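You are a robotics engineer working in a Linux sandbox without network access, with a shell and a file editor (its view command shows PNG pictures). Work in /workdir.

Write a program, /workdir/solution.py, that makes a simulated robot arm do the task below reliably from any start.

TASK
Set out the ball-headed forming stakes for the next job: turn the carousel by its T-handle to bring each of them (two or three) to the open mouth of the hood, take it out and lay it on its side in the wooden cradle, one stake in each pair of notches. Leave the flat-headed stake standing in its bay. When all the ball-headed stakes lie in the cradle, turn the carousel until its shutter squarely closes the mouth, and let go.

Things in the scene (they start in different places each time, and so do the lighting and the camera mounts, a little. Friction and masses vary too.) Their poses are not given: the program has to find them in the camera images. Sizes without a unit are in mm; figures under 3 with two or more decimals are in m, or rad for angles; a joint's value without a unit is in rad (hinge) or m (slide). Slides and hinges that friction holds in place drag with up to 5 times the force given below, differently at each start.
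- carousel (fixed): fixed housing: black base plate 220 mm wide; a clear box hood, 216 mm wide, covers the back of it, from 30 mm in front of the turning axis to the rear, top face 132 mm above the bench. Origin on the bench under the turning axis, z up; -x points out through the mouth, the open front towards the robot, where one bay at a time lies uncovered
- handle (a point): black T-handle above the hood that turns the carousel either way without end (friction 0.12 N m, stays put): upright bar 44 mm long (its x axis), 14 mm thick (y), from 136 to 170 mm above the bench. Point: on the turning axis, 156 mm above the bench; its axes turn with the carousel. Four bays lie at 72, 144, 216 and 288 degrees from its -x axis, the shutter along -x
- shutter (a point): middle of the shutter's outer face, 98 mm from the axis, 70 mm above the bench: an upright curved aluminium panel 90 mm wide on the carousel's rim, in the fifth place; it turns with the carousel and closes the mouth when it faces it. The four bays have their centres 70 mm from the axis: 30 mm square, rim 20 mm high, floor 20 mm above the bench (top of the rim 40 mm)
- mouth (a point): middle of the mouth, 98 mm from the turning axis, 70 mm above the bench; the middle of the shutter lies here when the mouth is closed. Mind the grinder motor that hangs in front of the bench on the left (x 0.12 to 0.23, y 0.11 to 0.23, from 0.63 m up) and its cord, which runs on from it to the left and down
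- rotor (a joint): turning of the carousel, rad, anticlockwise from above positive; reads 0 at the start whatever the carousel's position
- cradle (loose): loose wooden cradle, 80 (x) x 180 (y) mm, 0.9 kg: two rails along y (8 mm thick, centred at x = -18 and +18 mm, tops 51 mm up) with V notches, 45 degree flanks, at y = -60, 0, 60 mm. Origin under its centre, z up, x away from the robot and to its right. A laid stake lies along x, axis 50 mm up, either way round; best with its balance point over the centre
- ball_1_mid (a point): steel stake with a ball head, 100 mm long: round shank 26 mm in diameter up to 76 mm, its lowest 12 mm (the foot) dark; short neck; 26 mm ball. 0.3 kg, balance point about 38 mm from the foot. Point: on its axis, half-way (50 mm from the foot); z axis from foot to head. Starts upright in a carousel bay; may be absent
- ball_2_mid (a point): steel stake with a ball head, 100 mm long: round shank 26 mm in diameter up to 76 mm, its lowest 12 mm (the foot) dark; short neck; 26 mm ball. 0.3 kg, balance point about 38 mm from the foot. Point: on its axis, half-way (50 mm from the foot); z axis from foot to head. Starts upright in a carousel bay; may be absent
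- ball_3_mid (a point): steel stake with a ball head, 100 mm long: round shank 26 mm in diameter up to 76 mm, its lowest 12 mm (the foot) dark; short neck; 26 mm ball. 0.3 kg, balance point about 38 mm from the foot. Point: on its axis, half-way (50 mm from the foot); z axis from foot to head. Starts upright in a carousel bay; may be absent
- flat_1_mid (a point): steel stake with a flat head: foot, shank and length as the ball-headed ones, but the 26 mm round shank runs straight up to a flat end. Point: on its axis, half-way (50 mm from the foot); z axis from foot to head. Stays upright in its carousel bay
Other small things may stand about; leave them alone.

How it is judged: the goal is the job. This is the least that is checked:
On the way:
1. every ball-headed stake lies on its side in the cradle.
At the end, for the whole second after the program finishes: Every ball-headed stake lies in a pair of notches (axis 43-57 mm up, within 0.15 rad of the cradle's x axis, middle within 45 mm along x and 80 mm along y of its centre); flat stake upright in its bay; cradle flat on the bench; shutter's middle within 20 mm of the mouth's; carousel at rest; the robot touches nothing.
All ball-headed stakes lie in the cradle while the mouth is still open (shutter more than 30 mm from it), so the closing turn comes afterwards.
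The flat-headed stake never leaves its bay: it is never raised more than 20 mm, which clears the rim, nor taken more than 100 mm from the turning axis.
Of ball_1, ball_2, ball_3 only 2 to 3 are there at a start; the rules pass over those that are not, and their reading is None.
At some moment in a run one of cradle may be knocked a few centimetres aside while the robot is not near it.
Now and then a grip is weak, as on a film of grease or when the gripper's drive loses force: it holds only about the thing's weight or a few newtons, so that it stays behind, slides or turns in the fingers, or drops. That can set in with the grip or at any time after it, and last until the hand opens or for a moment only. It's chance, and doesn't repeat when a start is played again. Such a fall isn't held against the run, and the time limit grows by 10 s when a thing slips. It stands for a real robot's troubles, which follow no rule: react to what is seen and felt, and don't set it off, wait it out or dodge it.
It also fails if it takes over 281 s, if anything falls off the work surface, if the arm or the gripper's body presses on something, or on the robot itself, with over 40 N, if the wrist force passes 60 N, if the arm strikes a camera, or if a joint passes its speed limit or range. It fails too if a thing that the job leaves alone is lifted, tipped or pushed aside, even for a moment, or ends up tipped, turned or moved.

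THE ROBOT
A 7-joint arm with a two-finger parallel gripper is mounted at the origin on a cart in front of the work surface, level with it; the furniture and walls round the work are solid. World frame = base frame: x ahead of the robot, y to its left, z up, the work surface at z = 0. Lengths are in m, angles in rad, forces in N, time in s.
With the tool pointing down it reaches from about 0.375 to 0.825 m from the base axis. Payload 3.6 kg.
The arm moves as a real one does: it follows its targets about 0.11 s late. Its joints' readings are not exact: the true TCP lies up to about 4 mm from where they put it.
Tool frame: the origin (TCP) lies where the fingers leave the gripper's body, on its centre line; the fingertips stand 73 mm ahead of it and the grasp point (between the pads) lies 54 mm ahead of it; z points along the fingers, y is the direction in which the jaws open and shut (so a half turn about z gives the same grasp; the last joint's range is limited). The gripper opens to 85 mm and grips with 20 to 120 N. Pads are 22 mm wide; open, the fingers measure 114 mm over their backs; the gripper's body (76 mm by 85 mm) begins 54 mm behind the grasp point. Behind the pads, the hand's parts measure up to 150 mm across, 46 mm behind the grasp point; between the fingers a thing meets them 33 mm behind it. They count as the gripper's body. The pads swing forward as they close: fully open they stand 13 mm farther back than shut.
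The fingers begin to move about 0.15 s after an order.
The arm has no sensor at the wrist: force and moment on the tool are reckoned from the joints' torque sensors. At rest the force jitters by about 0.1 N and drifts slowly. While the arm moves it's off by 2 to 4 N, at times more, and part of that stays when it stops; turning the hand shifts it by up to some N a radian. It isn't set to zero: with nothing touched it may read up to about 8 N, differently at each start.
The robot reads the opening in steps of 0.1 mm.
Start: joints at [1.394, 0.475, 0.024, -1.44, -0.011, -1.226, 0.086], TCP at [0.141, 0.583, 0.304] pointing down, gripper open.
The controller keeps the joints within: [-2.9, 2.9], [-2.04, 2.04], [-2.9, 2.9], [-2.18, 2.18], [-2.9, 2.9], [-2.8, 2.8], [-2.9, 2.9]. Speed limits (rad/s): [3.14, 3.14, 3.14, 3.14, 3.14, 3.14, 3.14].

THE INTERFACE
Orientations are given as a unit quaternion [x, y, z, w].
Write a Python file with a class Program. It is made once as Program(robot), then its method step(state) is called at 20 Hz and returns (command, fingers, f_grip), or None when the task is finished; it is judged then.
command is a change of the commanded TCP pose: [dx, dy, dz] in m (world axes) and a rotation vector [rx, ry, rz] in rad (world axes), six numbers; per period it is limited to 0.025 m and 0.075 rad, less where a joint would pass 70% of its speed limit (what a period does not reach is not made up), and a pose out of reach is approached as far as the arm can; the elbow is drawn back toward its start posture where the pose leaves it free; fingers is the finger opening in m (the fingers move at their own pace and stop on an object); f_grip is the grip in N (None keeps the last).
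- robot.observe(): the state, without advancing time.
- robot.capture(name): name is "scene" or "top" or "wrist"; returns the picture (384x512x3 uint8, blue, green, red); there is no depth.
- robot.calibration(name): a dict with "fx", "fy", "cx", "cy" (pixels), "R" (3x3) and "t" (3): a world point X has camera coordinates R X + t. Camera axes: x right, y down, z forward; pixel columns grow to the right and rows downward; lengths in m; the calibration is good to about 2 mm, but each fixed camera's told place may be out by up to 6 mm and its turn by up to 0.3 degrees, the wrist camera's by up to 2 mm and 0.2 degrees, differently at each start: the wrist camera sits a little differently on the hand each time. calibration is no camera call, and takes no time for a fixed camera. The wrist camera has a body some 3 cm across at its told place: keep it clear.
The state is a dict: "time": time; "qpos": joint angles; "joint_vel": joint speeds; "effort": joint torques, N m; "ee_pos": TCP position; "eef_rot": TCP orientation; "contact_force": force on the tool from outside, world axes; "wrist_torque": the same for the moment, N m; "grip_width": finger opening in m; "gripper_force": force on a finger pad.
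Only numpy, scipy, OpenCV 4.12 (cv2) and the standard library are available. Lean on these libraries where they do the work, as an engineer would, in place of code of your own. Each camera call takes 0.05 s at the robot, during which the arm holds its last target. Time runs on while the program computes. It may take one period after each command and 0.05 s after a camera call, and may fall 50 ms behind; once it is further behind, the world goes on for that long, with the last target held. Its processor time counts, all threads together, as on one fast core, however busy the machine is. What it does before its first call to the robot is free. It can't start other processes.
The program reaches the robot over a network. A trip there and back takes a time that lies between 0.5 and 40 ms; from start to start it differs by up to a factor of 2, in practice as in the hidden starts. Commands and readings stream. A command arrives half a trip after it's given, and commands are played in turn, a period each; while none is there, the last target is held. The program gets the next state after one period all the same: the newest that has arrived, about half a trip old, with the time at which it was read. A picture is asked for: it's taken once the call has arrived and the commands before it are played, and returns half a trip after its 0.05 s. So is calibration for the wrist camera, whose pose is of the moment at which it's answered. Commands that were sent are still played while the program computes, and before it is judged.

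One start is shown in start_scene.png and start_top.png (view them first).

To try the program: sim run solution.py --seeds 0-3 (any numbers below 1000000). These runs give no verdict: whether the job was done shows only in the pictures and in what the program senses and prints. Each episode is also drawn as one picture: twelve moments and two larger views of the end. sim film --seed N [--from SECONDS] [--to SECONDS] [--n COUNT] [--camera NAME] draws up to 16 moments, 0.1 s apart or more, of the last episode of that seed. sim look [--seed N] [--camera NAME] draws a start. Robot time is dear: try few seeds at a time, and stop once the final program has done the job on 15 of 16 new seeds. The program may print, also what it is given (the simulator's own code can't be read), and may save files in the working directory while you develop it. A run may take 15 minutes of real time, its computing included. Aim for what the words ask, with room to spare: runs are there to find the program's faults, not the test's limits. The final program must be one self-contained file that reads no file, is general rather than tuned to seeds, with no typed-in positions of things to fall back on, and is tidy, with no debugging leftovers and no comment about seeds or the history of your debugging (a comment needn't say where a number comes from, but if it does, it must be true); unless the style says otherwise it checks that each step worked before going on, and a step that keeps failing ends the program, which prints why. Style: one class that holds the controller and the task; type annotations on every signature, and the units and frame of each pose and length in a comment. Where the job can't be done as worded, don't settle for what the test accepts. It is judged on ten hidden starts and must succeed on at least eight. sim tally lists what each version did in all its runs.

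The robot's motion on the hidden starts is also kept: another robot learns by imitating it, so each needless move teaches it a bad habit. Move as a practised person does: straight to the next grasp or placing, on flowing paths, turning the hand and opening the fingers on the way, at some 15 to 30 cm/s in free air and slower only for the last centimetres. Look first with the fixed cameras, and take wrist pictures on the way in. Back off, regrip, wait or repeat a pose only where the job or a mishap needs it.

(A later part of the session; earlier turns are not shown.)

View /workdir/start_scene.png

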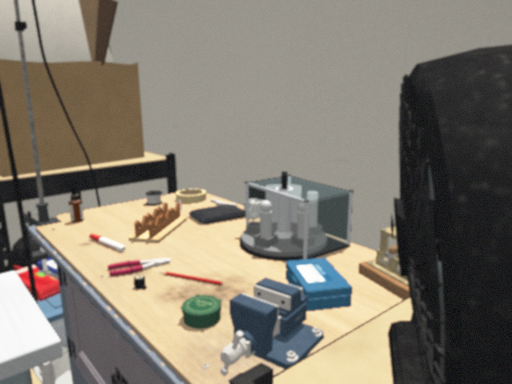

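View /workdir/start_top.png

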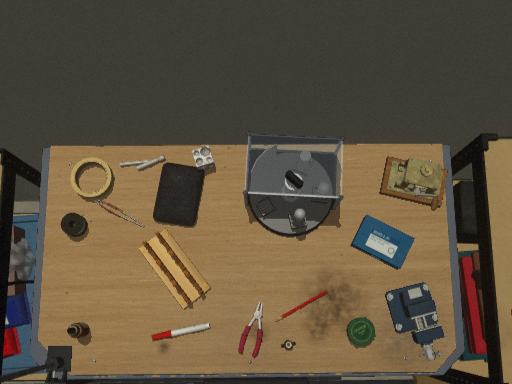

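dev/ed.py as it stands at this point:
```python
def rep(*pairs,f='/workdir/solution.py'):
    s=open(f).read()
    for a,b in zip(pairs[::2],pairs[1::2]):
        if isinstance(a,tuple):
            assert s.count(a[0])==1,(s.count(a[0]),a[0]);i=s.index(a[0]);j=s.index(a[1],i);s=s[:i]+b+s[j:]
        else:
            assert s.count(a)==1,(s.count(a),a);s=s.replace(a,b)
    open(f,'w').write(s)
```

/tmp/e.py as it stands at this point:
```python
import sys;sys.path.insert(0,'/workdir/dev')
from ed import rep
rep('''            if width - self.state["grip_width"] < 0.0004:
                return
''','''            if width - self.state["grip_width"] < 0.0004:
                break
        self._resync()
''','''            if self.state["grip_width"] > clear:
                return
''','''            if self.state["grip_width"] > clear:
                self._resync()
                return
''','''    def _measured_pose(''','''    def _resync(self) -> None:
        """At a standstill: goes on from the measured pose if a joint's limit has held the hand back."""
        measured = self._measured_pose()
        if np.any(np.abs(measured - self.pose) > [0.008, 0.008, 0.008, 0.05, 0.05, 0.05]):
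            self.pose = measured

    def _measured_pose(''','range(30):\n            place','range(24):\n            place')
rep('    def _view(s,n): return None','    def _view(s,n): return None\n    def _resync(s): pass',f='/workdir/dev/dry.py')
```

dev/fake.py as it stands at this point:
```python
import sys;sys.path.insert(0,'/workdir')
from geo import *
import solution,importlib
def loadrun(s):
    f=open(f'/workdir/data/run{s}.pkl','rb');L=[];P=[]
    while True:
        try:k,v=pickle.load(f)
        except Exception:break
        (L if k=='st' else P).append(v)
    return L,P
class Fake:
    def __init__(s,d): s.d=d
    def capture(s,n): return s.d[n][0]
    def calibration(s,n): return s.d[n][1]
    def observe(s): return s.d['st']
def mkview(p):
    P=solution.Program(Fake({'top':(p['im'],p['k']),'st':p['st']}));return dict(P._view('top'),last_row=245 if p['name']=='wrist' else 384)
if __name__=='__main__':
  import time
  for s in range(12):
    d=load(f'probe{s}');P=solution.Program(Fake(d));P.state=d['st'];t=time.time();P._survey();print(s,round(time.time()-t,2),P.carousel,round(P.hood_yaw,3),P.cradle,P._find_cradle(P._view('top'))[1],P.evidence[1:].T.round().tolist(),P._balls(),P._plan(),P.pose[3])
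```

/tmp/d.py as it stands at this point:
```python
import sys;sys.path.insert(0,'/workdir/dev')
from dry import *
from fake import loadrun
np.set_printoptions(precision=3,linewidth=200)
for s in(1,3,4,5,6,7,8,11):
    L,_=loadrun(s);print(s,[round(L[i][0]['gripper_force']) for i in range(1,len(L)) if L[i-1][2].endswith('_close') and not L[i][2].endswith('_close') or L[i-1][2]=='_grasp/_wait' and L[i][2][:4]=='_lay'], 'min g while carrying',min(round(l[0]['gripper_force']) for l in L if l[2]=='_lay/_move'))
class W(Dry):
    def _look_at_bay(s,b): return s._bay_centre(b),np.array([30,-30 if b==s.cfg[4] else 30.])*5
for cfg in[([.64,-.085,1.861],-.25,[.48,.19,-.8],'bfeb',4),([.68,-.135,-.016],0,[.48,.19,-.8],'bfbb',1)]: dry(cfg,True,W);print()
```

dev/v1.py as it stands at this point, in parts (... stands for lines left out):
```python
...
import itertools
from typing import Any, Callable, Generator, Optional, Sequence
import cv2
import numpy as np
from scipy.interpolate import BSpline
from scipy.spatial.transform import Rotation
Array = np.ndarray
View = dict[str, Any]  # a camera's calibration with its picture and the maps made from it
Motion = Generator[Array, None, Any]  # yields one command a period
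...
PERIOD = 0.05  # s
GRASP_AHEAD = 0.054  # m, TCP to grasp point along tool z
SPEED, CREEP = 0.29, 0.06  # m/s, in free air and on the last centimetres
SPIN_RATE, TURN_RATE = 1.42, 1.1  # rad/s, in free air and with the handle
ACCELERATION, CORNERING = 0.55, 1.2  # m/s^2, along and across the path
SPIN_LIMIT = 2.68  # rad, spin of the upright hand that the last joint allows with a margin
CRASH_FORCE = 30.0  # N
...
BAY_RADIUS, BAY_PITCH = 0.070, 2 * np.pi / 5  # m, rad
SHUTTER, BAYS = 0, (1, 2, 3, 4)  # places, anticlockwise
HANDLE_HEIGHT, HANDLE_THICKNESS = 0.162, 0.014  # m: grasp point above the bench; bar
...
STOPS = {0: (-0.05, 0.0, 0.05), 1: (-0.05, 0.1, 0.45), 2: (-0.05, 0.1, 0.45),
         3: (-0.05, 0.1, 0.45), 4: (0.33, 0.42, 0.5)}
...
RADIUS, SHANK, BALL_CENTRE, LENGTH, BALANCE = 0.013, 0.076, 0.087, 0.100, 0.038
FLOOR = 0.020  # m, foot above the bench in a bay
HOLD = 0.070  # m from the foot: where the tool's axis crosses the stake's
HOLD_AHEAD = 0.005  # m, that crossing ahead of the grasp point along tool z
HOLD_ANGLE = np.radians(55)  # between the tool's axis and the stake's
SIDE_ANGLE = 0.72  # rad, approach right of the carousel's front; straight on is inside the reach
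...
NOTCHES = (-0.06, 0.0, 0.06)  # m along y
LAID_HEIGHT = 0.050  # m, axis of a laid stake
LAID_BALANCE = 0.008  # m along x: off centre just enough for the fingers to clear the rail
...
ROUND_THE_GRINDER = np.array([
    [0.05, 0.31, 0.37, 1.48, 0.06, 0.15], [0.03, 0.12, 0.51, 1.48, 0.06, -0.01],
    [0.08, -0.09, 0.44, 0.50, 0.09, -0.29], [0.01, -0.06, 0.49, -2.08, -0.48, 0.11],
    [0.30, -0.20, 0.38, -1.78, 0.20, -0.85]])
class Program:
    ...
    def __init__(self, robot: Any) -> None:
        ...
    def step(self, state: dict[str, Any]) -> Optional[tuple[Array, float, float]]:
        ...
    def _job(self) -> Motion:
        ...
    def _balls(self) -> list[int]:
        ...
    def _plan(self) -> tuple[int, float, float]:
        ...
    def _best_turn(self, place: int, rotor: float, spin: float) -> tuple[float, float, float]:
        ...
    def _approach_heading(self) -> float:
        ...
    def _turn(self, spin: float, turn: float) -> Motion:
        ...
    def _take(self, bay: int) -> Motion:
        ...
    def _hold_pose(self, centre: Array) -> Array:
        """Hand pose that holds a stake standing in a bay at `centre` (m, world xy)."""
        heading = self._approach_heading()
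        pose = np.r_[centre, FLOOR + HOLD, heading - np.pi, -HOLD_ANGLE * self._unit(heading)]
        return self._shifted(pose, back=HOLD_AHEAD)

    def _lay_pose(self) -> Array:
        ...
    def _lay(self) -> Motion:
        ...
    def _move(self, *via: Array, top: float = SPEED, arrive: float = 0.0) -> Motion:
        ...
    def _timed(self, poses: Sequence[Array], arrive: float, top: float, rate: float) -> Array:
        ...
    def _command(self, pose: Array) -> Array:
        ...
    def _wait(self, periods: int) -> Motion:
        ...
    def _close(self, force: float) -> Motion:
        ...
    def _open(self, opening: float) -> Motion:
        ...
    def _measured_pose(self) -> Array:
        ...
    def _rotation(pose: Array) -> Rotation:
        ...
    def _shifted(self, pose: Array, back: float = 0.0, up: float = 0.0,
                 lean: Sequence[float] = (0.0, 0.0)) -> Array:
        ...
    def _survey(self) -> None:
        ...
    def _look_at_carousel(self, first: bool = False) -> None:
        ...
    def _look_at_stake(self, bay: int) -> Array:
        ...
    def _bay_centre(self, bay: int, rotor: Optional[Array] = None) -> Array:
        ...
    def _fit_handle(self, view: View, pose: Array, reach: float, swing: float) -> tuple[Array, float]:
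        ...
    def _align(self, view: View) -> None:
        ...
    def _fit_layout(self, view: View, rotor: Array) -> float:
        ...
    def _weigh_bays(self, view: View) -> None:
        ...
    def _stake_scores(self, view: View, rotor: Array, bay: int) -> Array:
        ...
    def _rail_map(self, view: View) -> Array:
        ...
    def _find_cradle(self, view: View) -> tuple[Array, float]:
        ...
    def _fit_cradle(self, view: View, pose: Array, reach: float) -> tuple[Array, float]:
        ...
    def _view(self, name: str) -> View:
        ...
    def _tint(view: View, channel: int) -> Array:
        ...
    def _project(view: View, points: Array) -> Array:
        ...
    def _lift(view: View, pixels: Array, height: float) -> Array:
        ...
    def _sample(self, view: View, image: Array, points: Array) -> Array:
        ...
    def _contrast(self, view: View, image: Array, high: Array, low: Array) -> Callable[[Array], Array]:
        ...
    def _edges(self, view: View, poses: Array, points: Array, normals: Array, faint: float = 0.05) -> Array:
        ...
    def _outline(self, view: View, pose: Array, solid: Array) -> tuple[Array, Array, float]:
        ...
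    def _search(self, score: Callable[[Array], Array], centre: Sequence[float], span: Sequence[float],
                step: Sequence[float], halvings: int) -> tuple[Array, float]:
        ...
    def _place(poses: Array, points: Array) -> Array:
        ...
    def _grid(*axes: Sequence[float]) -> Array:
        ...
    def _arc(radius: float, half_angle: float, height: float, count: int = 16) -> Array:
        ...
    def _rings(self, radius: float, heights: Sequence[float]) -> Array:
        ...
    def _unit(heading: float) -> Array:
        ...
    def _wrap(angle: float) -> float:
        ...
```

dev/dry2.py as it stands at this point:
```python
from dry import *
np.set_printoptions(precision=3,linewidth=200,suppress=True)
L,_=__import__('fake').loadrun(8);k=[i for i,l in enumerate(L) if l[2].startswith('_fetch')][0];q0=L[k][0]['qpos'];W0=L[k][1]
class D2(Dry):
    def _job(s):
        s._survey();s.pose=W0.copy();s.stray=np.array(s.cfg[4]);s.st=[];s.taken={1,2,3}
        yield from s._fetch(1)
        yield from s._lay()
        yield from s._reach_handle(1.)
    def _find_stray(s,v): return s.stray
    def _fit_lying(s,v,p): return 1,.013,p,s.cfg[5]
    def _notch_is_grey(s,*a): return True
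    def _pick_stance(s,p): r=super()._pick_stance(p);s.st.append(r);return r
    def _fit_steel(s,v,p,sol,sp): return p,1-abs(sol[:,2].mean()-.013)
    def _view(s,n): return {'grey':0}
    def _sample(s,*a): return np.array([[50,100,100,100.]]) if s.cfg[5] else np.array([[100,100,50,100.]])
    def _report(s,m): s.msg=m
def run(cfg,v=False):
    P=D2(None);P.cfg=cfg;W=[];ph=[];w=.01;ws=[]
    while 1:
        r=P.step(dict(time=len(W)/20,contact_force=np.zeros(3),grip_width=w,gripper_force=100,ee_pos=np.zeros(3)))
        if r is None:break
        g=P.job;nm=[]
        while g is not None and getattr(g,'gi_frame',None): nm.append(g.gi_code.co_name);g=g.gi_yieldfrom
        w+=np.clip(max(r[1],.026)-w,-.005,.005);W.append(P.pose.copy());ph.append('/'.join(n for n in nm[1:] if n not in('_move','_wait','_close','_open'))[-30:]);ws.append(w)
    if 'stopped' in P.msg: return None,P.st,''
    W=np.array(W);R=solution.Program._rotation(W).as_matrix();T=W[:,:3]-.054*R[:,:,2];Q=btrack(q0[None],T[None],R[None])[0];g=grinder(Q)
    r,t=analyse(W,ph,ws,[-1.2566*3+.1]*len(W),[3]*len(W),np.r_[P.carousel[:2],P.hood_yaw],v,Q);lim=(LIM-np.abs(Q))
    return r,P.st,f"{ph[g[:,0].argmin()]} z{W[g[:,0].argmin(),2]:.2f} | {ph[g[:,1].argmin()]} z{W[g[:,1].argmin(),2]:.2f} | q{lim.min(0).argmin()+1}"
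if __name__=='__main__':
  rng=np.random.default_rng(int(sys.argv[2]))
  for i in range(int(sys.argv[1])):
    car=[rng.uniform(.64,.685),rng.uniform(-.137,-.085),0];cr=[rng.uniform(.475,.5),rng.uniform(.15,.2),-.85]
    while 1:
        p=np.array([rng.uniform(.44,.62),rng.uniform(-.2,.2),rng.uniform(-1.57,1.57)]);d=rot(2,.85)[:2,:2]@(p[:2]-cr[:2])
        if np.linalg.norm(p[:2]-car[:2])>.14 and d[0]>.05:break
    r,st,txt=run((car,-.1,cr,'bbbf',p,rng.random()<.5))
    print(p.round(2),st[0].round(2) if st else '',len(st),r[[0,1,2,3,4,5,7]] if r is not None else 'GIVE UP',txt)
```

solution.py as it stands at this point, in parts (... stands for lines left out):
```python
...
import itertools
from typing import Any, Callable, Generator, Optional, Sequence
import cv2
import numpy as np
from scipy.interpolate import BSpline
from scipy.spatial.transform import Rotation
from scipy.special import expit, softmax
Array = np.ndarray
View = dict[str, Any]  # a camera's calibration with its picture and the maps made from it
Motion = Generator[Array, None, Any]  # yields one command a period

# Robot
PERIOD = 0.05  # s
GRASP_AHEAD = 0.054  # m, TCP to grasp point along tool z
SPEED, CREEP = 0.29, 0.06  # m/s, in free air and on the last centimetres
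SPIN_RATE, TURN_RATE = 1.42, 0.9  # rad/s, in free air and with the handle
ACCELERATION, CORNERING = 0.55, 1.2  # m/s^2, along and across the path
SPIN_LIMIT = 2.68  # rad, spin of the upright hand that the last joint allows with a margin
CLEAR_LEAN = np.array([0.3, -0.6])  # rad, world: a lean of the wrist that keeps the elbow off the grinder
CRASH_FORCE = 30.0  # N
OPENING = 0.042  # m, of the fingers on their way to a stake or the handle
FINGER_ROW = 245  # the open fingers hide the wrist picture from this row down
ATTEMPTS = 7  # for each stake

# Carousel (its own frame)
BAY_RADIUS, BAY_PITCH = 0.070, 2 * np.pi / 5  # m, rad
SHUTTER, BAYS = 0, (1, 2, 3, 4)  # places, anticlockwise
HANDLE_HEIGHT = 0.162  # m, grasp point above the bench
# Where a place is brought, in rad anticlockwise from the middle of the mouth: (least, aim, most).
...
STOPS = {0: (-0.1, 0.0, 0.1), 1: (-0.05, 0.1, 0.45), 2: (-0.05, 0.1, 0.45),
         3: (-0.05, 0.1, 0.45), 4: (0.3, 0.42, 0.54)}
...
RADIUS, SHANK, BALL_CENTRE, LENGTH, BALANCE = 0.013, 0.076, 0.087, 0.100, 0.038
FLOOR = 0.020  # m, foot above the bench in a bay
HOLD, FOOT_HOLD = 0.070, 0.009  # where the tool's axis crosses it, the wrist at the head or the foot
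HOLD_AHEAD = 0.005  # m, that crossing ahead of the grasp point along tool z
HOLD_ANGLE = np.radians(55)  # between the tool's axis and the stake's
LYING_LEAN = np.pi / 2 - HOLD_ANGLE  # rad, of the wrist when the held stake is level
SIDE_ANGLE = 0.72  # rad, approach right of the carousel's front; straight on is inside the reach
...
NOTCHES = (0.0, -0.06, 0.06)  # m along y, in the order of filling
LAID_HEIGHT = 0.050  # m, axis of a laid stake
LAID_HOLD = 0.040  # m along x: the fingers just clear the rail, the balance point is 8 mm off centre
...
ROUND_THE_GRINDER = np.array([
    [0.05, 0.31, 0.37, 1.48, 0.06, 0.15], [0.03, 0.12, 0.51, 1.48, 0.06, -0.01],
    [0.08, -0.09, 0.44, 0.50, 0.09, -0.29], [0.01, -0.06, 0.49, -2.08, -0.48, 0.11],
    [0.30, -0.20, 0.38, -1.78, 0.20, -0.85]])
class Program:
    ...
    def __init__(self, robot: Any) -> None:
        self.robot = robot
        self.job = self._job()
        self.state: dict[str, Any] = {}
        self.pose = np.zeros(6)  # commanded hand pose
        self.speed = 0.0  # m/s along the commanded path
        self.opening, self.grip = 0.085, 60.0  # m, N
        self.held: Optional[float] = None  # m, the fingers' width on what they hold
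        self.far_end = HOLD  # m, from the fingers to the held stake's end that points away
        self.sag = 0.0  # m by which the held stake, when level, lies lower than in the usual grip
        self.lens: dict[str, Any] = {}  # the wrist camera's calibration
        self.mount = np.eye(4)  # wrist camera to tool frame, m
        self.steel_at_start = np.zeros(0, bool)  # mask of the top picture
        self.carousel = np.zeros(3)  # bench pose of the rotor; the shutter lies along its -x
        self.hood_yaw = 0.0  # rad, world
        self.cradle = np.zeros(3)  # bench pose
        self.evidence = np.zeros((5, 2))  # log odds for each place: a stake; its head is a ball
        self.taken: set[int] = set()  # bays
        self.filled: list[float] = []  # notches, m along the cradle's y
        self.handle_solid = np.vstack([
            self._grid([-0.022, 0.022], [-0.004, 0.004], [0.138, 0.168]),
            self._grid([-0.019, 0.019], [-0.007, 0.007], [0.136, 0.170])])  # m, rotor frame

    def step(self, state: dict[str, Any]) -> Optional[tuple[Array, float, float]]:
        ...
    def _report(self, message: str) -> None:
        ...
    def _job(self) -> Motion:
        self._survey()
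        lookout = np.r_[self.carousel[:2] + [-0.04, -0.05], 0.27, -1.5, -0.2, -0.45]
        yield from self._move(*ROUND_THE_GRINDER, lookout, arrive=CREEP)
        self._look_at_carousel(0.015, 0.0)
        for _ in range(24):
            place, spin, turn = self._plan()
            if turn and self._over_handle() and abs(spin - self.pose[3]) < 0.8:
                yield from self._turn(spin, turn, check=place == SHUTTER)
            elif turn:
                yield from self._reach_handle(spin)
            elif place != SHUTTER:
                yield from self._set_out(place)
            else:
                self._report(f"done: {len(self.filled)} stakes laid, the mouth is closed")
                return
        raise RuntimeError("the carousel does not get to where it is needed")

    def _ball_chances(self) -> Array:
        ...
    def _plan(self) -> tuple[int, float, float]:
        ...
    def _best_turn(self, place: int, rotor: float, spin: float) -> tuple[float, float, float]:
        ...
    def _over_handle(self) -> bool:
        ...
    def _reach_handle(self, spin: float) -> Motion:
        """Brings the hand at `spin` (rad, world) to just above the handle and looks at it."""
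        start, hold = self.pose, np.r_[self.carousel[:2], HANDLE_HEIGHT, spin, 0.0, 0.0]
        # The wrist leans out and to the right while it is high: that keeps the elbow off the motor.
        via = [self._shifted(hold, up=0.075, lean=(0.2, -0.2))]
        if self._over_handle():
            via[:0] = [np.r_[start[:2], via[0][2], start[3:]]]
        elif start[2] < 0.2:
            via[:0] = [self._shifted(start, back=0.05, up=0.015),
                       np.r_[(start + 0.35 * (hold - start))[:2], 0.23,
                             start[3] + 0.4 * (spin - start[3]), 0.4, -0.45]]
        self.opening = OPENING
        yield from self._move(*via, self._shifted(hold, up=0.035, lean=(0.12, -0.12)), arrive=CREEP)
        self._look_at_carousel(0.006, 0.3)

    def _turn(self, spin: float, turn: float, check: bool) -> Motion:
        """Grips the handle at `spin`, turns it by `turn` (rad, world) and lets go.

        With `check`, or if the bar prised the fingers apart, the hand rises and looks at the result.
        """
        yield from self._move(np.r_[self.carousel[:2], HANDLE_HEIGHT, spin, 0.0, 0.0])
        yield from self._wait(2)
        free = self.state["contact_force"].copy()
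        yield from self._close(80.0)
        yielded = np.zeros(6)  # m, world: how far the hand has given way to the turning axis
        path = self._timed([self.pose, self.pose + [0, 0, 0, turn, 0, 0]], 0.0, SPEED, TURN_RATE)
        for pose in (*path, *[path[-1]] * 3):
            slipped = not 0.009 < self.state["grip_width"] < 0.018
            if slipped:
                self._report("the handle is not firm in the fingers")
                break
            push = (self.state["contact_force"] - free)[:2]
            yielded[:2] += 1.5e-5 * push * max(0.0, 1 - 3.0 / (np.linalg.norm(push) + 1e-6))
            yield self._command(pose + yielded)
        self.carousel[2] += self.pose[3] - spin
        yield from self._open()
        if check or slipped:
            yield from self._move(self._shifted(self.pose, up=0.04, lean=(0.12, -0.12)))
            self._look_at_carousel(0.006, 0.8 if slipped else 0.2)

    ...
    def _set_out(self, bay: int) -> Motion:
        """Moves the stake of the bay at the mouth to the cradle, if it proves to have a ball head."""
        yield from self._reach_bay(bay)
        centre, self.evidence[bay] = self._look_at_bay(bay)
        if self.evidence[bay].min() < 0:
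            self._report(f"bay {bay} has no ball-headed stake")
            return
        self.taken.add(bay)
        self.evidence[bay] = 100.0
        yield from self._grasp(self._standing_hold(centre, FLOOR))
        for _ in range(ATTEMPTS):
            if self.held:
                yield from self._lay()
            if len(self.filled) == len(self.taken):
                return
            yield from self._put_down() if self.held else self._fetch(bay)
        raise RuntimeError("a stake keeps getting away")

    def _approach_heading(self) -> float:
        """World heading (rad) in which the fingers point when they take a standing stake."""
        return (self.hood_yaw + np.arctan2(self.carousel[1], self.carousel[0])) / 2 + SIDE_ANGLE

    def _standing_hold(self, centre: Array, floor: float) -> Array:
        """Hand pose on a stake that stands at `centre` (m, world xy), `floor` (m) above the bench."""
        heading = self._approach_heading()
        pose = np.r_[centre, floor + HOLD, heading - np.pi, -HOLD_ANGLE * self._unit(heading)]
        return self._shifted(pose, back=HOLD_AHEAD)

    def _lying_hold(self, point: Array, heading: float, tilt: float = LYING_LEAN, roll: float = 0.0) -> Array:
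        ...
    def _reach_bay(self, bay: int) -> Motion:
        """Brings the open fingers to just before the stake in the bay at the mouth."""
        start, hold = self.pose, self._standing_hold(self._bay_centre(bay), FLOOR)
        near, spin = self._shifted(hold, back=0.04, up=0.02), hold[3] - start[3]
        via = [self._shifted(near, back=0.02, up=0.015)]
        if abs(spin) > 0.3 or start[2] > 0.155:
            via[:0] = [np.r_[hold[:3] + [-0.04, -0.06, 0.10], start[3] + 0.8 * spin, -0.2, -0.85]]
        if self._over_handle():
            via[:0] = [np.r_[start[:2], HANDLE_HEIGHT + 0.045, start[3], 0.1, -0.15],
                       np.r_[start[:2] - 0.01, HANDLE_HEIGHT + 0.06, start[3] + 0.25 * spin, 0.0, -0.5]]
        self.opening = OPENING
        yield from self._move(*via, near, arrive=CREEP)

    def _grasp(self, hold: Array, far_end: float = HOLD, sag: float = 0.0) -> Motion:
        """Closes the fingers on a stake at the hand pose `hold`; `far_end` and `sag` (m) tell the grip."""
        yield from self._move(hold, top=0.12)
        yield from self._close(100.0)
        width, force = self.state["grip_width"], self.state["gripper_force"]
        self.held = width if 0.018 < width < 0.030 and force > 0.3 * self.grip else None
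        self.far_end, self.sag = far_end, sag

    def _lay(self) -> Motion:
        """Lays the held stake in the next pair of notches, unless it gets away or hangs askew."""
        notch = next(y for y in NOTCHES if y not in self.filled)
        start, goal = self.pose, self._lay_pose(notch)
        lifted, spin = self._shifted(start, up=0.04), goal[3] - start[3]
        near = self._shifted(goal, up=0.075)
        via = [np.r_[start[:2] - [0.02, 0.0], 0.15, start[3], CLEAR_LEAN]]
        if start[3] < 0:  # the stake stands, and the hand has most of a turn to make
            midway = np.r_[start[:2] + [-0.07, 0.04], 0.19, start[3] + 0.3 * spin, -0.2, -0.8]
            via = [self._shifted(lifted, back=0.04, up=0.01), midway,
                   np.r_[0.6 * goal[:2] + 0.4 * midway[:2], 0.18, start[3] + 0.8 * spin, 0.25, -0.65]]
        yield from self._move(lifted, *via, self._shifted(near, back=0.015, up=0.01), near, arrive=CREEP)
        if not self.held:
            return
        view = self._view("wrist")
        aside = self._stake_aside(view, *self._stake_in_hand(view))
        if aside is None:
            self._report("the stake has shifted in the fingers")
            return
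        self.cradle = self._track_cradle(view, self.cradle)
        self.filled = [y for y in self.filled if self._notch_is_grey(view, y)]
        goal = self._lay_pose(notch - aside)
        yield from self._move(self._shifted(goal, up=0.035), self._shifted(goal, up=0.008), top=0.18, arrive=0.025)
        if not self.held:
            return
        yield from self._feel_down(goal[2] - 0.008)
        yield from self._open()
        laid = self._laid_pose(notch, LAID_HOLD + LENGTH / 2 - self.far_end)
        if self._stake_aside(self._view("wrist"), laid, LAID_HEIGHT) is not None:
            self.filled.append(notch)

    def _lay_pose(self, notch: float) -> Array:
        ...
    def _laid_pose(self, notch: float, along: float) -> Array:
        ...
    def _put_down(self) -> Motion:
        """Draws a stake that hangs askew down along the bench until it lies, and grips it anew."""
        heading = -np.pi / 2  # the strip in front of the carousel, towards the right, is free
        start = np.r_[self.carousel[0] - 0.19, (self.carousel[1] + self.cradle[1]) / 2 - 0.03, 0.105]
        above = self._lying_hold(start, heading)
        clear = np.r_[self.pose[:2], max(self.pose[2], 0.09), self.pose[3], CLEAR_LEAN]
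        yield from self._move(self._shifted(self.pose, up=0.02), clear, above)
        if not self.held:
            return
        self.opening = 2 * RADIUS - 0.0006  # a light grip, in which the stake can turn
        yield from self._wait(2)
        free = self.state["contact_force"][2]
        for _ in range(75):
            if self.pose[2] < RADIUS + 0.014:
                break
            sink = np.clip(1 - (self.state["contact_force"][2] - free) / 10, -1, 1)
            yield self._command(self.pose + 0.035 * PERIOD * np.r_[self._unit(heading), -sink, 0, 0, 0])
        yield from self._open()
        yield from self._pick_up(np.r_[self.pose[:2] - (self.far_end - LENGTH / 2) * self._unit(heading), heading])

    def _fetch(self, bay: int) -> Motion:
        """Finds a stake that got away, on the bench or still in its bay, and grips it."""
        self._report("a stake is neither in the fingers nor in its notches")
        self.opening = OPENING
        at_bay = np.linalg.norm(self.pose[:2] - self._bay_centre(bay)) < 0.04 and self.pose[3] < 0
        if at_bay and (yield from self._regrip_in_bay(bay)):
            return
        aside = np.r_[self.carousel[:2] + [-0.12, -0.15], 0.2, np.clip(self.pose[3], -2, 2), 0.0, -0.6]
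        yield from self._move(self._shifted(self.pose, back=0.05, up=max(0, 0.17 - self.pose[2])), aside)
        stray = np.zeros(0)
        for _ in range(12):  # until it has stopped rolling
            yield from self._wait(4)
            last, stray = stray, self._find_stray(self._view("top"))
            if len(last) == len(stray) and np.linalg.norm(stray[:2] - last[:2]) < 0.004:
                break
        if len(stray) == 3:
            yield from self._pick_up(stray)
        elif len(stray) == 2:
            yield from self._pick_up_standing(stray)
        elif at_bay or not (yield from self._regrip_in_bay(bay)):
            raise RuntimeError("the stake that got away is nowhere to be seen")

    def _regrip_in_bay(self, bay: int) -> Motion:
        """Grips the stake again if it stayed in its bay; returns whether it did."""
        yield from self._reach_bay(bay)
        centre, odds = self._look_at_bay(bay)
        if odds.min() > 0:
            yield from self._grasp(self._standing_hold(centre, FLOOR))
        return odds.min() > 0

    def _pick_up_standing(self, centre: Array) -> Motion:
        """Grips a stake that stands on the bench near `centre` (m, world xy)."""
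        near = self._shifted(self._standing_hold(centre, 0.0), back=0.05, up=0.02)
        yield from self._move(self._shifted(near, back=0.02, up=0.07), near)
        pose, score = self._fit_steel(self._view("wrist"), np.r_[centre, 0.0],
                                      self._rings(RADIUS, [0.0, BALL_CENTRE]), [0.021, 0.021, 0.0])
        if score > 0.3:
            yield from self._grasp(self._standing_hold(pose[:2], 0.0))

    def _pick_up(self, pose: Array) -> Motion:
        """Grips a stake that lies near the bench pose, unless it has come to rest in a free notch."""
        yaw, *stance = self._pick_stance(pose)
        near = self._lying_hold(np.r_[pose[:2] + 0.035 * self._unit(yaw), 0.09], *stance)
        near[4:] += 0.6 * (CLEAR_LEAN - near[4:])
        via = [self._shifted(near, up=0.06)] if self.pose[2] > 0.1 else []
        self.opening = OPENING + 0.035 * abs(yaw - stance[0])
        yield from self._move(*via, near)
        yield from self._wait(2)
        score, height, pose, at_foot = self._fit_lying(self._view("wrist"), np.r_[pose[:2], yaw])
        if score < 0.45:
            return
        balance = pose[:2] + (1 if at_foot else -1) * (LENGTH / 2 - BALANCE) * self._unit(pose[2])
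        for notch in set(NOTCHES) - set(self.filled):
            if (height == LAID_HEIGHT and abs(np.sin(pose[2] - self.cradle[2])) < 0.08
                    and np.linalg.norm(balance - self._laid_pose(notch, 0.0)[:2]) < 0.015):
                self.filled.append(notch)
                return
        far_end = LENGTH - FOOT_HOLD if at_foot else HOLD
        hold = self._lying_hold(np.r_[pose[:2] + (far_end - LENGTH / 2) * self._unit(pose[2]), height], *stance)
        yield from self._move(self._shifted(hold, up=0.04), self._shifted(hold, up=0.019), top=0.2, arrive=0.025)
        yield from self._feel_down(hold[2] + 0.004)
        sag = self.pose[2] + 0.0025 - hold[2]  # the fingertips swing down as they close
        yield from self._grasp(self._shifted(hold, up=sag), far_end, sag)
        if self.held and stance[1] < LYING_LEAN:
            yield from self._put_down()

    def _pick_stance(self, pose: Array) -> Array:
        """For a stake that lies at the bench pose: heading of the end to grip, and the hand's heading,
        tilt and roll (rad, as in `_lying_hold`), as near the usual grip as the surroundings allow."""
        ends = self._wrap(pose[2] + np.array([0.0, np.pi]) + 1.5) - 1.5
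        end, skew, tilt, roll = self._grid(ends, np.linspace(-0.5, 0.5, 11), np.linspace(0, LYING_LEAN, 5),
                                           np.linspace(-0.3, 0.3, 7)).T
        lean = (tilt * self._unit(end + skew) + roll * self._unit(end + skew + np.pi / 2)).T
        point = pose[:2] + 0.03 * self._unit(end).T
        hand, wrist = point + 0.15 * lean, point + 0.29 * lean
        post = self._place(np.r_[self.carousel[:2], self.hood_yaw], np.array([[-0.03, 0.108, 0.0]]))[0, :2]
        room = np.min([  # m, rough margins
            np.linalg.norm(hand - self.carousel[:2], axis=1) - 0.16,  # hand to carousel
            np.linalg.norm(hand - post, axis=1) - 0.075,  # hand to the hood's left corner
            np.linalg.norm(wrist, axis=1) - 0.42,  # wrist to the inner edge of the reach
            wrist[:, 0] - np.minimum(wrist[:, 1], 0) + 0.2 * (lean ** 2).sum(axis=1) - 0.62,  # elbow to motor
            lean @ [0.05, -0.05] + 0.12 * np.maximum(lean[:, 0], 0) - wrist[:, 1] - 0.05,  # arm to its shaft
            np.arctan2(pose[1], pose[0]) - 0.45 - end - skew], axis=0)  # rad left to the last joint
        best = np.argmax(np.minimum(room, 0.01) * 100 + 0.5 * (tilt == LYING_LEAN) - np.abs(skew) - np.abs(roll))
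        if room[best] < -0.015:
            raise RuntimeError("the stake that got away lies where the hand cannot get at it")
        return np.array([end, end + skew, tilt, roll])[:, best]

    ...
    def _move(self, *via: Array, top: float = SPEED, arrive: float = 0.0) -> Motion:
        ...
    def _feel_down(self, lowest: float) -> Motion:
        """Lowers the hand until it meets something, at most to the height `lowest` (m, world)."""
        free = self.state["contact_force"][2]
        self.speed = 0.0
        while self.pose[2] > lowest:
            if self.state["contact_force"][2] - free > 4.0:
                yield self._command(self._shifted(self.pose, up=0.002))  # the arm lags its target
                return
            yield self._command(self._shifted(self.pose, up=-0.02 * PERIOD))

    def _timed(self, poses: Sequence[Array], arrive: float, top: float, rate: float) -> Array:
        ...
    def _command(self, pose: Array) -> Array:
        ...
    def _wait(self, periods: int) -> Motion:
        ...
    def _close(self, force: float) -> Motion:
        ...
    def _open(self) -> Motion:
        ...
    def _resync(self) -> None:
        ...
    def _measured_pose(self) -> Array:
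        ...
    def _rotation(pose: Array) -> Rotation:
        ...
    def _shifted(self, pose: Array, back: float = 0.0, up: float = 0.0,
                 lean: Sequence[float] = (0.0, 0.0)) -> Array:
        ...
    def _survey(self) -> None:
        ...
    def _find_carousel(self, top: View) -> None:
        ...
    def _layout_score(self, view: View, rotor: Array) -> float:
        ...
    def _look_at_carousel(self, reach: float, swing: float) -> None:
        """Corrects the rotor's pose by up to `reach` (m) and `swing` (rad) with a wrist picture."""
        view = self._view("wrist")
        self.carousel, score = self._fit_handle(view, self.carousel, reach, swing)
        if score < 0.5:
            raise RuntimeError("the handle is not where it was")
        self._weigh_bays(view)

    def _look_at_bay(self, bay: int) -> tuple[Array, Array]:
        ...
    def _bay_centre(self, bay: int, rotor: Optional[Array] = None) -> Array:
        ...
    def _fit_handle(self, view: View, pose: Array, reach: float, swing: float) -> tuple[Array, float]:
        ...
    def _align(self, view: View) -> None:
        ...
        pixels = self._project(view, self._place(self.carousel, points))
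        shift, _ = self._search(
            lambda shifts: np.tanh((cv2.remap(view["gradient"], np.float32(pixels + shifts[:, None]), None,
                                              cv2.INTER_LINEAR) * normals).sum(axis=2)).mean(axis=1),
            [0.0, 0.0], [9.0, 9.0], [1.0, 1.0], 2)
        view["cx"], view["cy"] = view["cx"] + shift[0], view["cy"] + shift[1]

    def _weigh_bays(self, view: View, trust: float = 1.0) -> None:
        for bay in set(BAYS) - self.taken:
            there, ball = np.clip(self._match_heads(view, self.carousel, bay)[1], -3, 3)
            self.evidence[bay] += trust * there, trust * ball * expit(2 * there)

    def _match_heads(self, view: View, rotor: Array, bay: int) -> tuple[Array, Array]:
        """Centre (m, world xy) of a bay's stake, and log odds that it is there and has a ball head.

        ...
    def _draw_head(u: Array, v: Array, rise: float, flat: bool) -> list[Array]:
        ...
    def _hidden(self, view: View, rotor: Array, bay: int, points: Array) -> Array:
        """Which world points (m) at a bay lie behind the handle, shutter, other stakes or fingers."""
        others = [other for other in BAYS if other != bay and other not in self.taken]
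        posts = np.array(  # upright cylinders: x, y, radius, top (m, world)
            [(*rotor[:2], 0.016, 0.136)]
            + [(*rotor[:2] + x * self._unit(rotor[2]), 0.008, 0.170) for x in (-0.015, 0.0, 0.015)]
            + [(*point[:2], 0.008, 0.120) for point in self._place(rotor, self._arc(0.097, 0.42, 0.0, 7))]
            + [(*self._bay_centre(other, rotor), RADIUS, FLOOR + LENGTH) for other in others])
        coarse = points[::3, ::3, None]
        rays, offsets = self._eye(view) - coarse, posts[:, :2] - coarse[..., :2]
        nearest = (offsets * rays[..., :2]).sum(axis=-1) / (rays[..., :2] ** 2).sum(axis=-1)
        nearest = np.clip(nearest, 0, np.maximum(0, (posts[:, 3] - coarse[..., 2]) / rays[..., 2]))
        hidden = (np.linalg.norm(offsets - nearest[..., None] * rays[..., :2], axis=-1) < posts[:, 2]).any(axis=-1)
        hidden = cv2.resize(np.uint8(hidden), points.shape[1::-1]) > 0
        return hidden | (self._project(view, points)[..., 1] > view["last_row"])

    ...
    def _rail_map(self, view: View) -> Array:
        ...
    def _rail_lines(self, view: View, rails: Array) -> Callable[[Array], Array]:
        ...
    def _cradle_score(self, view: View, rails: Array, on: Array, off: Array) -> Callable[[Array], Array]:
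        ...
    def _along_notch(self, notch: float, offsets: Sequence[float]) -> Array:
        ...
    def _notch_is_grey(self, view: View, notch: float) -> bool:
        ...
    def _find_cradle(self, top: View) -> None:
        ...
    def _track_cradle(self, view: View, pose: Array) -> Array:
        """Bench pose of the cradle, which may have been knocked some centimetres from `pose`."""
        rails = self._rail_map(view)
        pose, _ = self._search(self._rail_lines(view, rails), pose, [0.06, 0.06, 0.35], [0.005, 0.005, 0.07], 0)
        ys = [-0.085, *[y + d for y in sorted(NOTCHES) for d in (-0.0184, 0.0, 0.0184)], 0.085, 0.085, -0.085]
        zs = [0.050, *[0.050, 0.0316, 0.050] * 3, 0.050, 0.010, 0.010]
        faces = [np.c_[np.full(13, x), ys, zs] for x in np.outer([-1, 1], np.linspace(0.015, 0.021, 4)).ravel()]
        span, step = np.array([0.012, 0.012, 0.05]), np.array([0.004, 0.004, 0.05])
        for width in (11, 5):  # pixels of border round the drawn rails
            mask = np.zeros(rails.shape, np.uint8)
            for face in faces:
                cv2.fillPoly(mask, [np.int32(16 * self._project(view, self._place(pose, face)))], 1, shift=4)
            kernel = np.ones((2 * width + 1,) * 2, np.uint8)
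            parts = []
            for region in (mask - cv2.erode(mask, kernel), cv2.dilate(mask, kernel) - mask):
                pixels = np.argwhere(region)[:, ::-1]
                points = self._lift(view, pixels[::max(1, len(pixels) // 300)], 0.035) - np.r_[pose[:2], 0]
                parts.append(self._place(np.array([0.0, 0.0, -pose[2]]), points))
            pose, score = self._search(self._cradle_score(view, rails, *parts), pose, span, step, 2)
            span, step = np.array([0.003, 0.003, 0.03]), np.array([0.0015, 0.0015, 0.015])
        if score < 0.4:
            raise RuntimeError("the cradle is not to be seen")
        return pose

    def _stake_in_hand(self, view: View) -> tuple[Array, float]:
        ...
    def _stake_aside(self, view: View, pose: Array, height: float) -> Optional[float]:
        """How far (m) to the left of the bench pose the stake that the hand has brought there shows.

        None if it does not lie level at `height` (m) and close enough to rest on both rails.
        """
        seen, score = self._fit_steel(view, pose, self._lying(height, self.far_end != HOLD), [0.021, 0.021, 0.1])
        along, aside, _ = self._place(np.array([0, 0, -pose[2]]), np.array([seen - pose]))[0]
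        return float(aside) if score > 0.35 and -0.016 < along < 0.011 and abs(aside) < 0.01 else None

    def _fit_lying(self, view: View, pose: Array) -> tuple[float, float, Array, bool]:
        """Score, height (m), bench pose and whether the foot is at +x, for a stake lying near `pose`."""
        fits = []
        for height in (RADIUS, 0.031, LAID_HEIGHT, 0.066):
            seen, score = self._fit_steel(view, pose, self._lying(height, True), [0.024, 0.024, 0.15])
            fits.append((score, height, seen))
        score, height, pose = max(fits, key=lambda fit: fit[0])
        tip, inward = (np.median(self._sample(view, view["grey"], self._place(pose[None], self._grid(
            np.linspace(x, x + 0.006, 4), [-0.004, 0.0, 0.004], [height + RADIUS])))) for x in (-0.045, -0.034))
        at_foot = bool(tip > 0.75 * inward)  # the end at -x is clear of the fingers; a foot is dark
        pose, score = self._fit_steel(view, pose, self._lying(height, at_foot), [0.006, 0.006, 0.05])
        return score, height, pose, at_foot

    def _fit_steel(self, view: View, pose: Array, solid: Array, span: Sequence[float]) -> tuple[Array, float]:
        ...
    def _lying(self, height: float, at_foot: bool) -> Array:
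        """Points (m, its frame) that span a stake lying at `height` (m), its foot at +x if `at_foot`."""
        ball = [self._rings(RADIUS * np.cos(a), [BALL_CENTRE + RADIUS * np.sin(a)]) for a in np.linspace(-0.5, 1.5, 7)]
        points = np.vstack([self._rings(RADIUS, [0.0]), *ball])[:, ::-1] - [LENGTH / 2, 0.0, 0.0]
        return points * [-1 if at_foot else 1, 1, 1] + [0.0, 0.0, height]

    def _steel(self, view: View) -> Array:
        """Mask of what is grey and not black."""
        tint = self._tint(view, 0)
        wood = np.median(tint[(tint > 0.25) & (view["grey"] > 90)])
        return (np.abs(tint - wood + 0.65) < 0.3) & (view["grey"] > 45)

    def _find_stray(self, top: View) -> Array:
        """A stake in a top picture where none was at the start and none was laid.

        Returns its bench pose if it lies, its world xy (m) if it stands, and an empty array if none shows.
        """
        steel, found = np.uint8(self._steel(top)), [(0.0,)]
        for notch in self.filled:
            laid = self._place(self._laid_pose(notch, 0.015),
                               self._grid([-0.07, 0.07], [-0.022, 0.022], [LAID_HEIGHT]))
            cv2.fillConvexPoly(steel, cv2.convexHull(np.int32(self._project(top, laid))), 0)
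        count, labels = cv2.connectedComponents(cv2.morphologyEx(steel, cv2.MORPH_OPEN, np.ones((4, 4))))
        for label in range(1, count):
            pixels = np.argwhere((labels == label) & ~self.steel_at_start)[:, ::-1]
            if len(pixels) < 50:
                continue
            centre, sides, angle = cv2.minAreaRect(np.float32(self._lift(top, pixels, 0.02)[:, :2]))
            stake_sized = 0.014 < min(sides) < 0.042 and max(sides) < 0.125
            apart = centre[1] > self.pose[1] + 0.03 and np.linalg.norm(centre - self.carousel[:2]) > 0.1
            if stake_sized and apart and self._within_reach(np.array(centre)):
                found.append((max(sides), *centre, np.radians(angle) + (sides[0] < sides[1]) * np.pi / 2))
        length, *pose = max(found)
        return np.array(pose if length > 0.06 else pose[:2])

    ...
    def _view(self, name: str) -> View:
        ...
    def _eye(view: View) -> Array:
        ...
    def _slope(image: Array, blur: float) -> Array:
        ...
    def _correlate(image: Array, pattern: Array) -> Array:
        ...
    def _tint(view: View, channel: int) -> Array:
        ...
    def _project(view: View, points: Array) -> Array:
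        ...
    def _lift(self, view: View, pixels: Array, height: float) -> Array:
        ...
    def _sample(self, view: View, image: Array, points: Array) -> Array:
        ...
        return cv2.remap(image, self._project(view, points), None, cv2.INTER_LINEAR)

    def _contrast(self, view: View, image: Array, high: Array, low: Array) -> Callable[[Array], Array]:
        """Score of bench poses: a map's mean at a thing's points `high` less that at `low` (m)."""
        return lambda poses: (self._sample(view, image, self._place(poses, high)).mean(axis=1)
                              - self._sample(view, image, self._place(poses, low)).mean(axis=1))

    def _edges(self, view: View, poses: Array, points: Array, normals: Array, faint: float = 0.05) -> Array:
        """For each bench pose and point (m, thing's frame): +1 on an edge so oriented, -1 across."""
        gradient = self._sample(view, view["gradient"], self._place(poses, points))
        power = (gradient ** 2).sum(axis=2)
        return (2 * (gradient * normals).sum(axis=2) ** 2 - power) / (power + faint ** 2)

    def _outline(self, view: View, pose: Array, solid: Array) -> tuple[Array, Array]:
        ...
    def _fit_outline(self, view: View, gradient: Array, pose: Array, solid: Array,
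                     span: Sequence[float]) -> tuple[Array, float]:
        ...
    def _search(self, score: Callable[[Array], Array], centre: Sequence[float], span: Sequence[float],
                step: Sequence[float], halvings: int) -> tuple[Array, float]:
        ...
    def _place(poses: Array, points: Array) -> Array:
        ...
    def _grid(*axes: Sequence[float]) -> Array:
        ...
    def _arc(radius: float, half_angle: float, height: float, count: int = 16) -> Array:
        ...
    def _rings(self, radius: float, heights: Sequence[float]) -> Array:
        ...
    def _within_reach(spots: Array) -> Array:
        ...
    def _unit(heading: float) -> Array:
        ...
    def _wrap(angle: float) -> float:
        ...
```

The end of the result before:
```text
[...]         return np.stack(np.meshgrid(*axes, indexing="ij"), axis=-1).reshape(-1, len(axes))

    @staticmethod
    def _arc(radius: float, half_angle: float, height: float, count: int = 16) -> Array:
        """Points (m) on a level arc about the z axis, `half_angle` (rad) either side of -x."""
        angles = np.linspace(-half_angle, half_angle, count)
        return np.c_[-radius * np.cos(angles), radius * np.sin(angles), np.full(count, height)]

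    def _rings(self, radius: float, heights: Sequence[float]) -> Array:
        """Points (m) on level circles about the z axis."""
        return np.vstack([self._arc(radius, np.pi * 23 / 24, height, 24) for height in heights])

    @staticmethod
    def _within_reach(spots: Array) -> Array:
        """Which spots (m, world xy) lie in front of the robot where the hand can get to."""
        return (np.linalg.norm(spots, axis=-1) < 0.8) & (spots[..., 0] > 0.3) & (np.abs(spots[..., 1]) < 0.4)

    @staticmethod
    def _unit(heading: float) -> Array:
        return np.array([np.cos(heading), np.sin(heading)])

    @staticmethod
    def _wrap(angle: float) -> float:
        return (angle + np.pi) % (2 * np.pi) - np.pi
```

```bash
cd /workdir && export OMP_NUM_THREADS=1; cat > /tmp/e.py <<'E'
import sys;sys.path.insert(0,'/workdir/dev')
from ed import rep
rep('''        self.lens: dict''','''        self.askew = False  # the held stake is at another angle than in the usual grip
        self.lens: dict''',
'ATTEMPTS = 7  # for each stake','ATTEMPTS, MOST_STEPS = 7, 24  # for each stake; of the whole job','range(24):\n            place','range(MOST_STEPS):\n            place',
('            slipped = not 0.009','            yielded[:2] +='),'''            push = (self.state["contact_force"] - free)[:2]
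            slipped = not 0.009 < self.state["grip_width"] < 0.018 or np.linalg.norm(push) > 45.0
            if slipped:
                self._report("the handle does not follow the fingers")
                break
''','With `check`, or if the bar prised the fingers apart, the hand rises and looks at the result.','With `check`, or if the handle did not follow, the hand then rises and looks at the result.',
'''            if self.held:
                yield from self._lay()''','''            if self.held and not self.askew:
                yield from self._lay()''',
'self.far_end, self.sag = far_end, sag','self.far_end, self.sag, self.askew = far_end, sag, False',
'''        if self.held and stance[1] < LYING_LEAN:
            yield from self._put_down()
''','''        self.askew = tilt < LYING_LEAN
''','yaw, *stance = self._pick_stance(pose)','yaw, heading, tilt, roll = self._pick_stance(pose)','0.09], *stance)','0.09], heading, tilt, roll)','abs(yaw - stance[0])','abs(yaw - heading)',
('        hold = self._lying_hold(np.r_[pose[:2] + (far_end','        yield from self._feel_down(hold[2] + 0.004)'),'''        point = np.r_[pose[:2] + (far_end - LENGTH / 2) * self._unit(pose[2]), height]
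        hold = self._lying_hold(point, heading, tilt, roll)
        yield from self._move(self._shifted(hold, up=0.04), self._shifted(hold, up=0.019),
                              top=0.2, arrive=TOUCH)
''',
'''self._shifted(goal, up=0.008), top=0.18, arrive=0.025)''','''self._shifted(goal, up=0.008),
                              top=0.18, arrive=TOUCH)''',
'SPEED, CREEP = 0.29, 0.06  # m/s, in free air and on the last centimetres','SPEED, CREEP, TOUCH = 0.29, 0.06, 0.022  # m/s: in free air, at a wrist picture, feeling for contact','up=-0.02 * PERIOD','up=-TOUCH * PERIOD',
'''        yield from self._pick_up(np.r_[self.pose[:2] - (self.far_end - LENGTH / 2) * self._unit(heading), heading])''','''        middle = self.pose[:2] - (self.far_end - LENGTH / 2) * self._unit(heading)
        yield from self._pick_up(np.r_[middle, heading])''',
('        stray = np.zeros(0)\n','    def _regrip_in_bay'),'''        stray = None
        for _ in range(12):  # until it has stopped rolling
            yield from self._wait(4)
            last, stray = stray, self._find_stray(self._view("top"))
            if stray is None or (last is not None and np.linalg.norm(stray[:2] - last[:2]) < 0.004):
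                break
        if stray is not None:
            yield from self._pick_up(stray)
        elif at_bay or not (yield from self._regrip_in_bay(bay)):
            raise RuntimeError("the stake that got away neither lies on the bench nor stands in its bay")

''',('    def _pick_up_standing','    def _pick_up(self'),'',
('    def _standing_hold(','        heading = self._approach_heading()\n        pose = np.r_[centre'),'''    def _standing_hold(self, centre: Array) -> Array:
        """Hand pose on a stake that stands in a bay at `centre` (m, world xy)."""
''','floor + HOLD','FLOOR + HOLD',
('    def _find_stray(','        for notch in self.filled:\n            laid'),'''    def _find_stray(self, top: View) -> Optional[Array]:
        """Bench pose of a stake that lies, in a top picture, where none was at the start or was laid."""
        steel, found = np.uint8(self._steel(top)), []
''','0.042 and max(sides) < 0.125','0.042 and 0.055 < max(sides) < 0.125','''        length, *pose = max(found)
        return np.array(pose if length > 0.06 else pose[:2])''','''        return np.array(max(found)[1:]) if found else None''',
'''        view = self._view("wrist")
        self._weigh_bays(view)
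        centre, odds = self._match_heads(view, self.carousel, bay)
        return centre, 4 * (odds + 1)  # no view is as clear, and a stake is expected''','''        view, expected = self._view("wrist"), np.clip(self.evidence[bay], -4, 4)
        self._weigh_bays(view)
        centre, odds = self._match_heads(view, self.carousel, bay)
        return centre, expected + 4 * odds  # this view outweighs all the others''',
'''        best = np.argmax(np.minimum(room, 0.01) * 100 + 0.5 * (tilt == LYING_LEAN) - np.abs(skew) - np.abs(roll))''','''        unusual = 0.5 * (tilt < LYING_LEAN) + np.abs(skew) + np.abs(roll)
        best = np.argmax(100 * np.minimum(room, 0.01) - unusual)''',
'''        hidden = (np.linalg.norm(offsets - nearest[..., None] * rays[..., :2], axis=-1) < posts[:, 2]).any(axis=-1)
        hidden = cv2.resize(np.uint8(hidden), points.shape[1::-1]) > 0''','''        misses = np.linalg.norm(offsets - nearest[..., None] * rays[..., :2], axis=-1)
        hidden = cv2.resize(np.uint8((misses < posts[:, 2]).any(axis=-1)), points.shape[1::-1]) > 0''',
('        pose, _ = self._search(self._rail_lines(view, rails), pose','        span, step = np.array([0.012'),'''        pose, _ = self._search(self._rail_lines(view, rails), pose,
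                               [0.06, 0.06, 0.35], [0.005, 0.005, 0.07], 0)
        notches = [y + d for y in sorted(NOTCHES) for d in (-0.0184, 0.0, 0.0184)]
        ys = [-0.085, *notches, 0.085, 0.085, -0.085]  # m, cradle frame: the profile of a rail
        zs = [0.050, *[0.050, 0.0316, 0.050] * 3, 0.050, 0.010, 0.010]
        faces = [np.c_[np.full(13, side * x), ys, zs]
                 for side in (-1, 1) for x in np.linspace(0.015, 0.021, 4)]
''','''        seen, score = self._fit_steel(view, pose, self._lying(height, self.far_end != HOLD), [0.021, 0.021, 0.1])''','''        solid = self._lying(height, at_foot=self.far_end != HOLD)
        seen, score = self._fit_steel(view, pose, solid, [0.021, 0.021, 0.1])''',
('        tip, inward = (np.median','        at_foot = bool'),'''        patches = [self._grid(np.linspace(x, x + 0.006, 4), [-0.004, 0.0, 0.004], [height + RADIUS])
                   for x in (-0.045, -0.034)]
        tip, inward = np.median(self._sample(view, view["grey"], np.array(
            [self._place(pose, patch) for patch in patches])), axis=1)
''','''[BALL_CENTRE + RADIUS * np.sin(a)]) for a in np.linspace(-0.5, 1.5, 7)]''','''[BALL_CENTRE + RADIUS * np.sin(a)])
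                for a in np.linspace(-0.5, 1.5, 7)]''',
'normals: Array, faint: float = 0.05) -> Array:','normals: Array) -> Array:','(power + faint ** 2)','(power + 0.05 ** 2)',
'''        """Closes the fingers on a stake at the hand pose `hold`; `far_end` and `sag` (m) tell the grip."""''','''        """Closes the fingers on a stake at the hand pose `hold`, and notes how they hold it (m)."""''',
'''    def _weigh_bays(self, view: View, trust: float = 1.0) -> None:
''','''    def _weigh_bays(self, view: View, trust: float = 1.0) -> None:
        """Adds what a picture shows of the bays to the evidence."""
''')
s=open('/workdir/solution.py').read().replace(', FLOOR))','))').replace('self._bay_centre(bay), FLOOR)\n','self._bay_centre(bay))\n');open('/workdir/solution.py','w').write(s)
rep('''        yield from s._lay()
''','''        if s.askew: yield from s._put_down()
        yield from s._lay()
''',f='/workdir/dev/dry2.py')
E
python3 /tmp/e.py; grep -n "_standing_hold\|FLOOR" solution.py; awk 'length>110' solution.py; python3 -m pyflakes solution.py; python3 dev/dry.py 3 | tail -4; python3 dev/dry2.py 5 3; cat > /tmp/d.py <<'E'
import sys;sys.path.insert(0,'/workdir/dev')
from fake import *
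P=solution.Program(None)
for s in(0,2,1,3,4,5,6,7,8,11):
    L,Ps=loadrun(s);W=[p for p in Ps if p['by']=='_look_at_carousel']
    print(s,[round(P._fit_handle(mkview(p),p['carousel'],*((.015,0) if i==0 else(.006,.3)))[1],2) for i,p in enumerate(W)],'w turn',[f([l[0]['grip_width'] for l in L if l[2] in('_turn/_turn','_turn')]).__round__(4) for f in(min,max)])
print([round(P._fit_handle(v,Q.carousel,.003,.1)[1],2) for s in range(12) for d in[load(f'probe{s}')] for Q in[solution.Program(Fake(d))] for _ in[setattr(Q,'state',d['st']),] for _ in[Q._survey()] for v in[Q._view('top')]])
E
python3 /tmp/d.py
```

```text
47:FLOOR = 0.020  # m, foot above the bench in a bay
226:        yield from self._grasp(self._standing_hold(centre))
239:    def _standing_hold(self, centre: Array) -> Array:
242:        pose = np.r_[centre, FLOOR + HOLD, heading - np.pi, -HOLD_ANGLE * self._unit(heading)]
255:        start, hold = self.pose, self._standing_hold(self._bay_centre(bay))
363:            yield from self._grasp(self._standing_hold(centre))
621:        head = np.r_[self._bay_centre(bay, rotor), FLOOR + BALL_CENTRE]
673:            + [(*self._bay_centre(other, rotor), RADIUS, FLOOR + LENGTH) for other in others])
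(array([ 0.014,  0.02 ,  0.007,  0.023,  0.013,  0.028,  0.007,  0.191, -1.408]), 53.8)
[ 0.64  -0.135 -3.036] -0.25 bfbe [ 0.014  0.016  0.01   0.036  0.034  0.025  0.007  0.138 -1.452] 42.85
[ 0.64  -0.085 -3.123] -0.25 fbbe [ 0.013  0.003  0.01   0.033  0.08   0.023  0.007  0.08  -1.562] 39.2
[ 0.68  -0.135 -0.486] -0.25 bfeb [ 0.014  0.018  0.007  0.02   0.011  0.025  0.007  0.195 -1.734] 39.75
[ 0.46 -0.03 -0.07] [-0.07 -0.57  0.15 -0.3 ] 2 [ 0.023  0.037  0.044  0.052  0.088  0.07  -0.048] _lay z0.14 | _reach_handle z0.05 | q7
[0.52 0.03 0.75] [-2.39 -2.39  0.61  0.2 ] 1 [0.037 0.044 0.04  0.058 0.086 0.068 0.099] _lay z0.13 | _reach_handle z0.05 | q4
[ 0.52  0.11 -1.47] [-1.47 -1.47  0.61 -0.2 ] 1 [0.033 0.041 0.031 0.031 0.088 0.053 0.219] _lay z0.15 | _reach_handle z0.20 | q4
[ 0.48  0.05 -0.63] [-0.63 -0.63  0.31 -0.2 ] 2 [0.016 0.035 0.04  0.055 0.086 0.068 0.204] _lay z0.14 | _lay z0.05 | q7
[ 0.56  0.13 -0.22] [-0.22 -0.32  0.61 -0.1 ] 1 [0.019 0.03  0.039 0.039 0.086 0.043 0.227] _lay z0.15 | _lay z0.12 | q7
0 [0.79, 0.8, 0.72, 0.63, 0.76] w turn [0.0127, 0.0127]
2 [0.63, 0.76, 0.63, 0.64, 0.72] w turn [0.0127, 0.0127]
1 [0.64, 0.67, 0.65, 0.77, 0.67, 0.68] w turn [0.0126, 0.0127]
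3 [0.86, 0.77, 0.71, 0.77, 0.68] w turn [0.0126, 0.0127]
4 [0.75, 0.69, 0.61, 0.69, 0.63] w turn [0.0126, 0.0127]
5 [0.67, 0.72, 0.78, 0.73, 0.66] w turn [0.0126, 0.0127]
6 [0.72, 0.74, 0.8, 0.73, 0.75, 0.82, 0.73] w turn [0.0126, 0.0127]
7 [0.72, 0.76, 0.76, 0.7, 0.69] w turn [0.0126, 0.0127]
8 [0.73, 0.8, 0.78, 0.74] w turn [0.0126, 0.0127]
11 [0.58, 0.7, 0.67, 0.64, 0.71] w turn [0.0127, 0.0127]
[0.93, 0.96, 0.95, 0.91, 0.92, 0.91, 0.91, 0.89, 0.96, 0.94, 0.94, 0.95]
```

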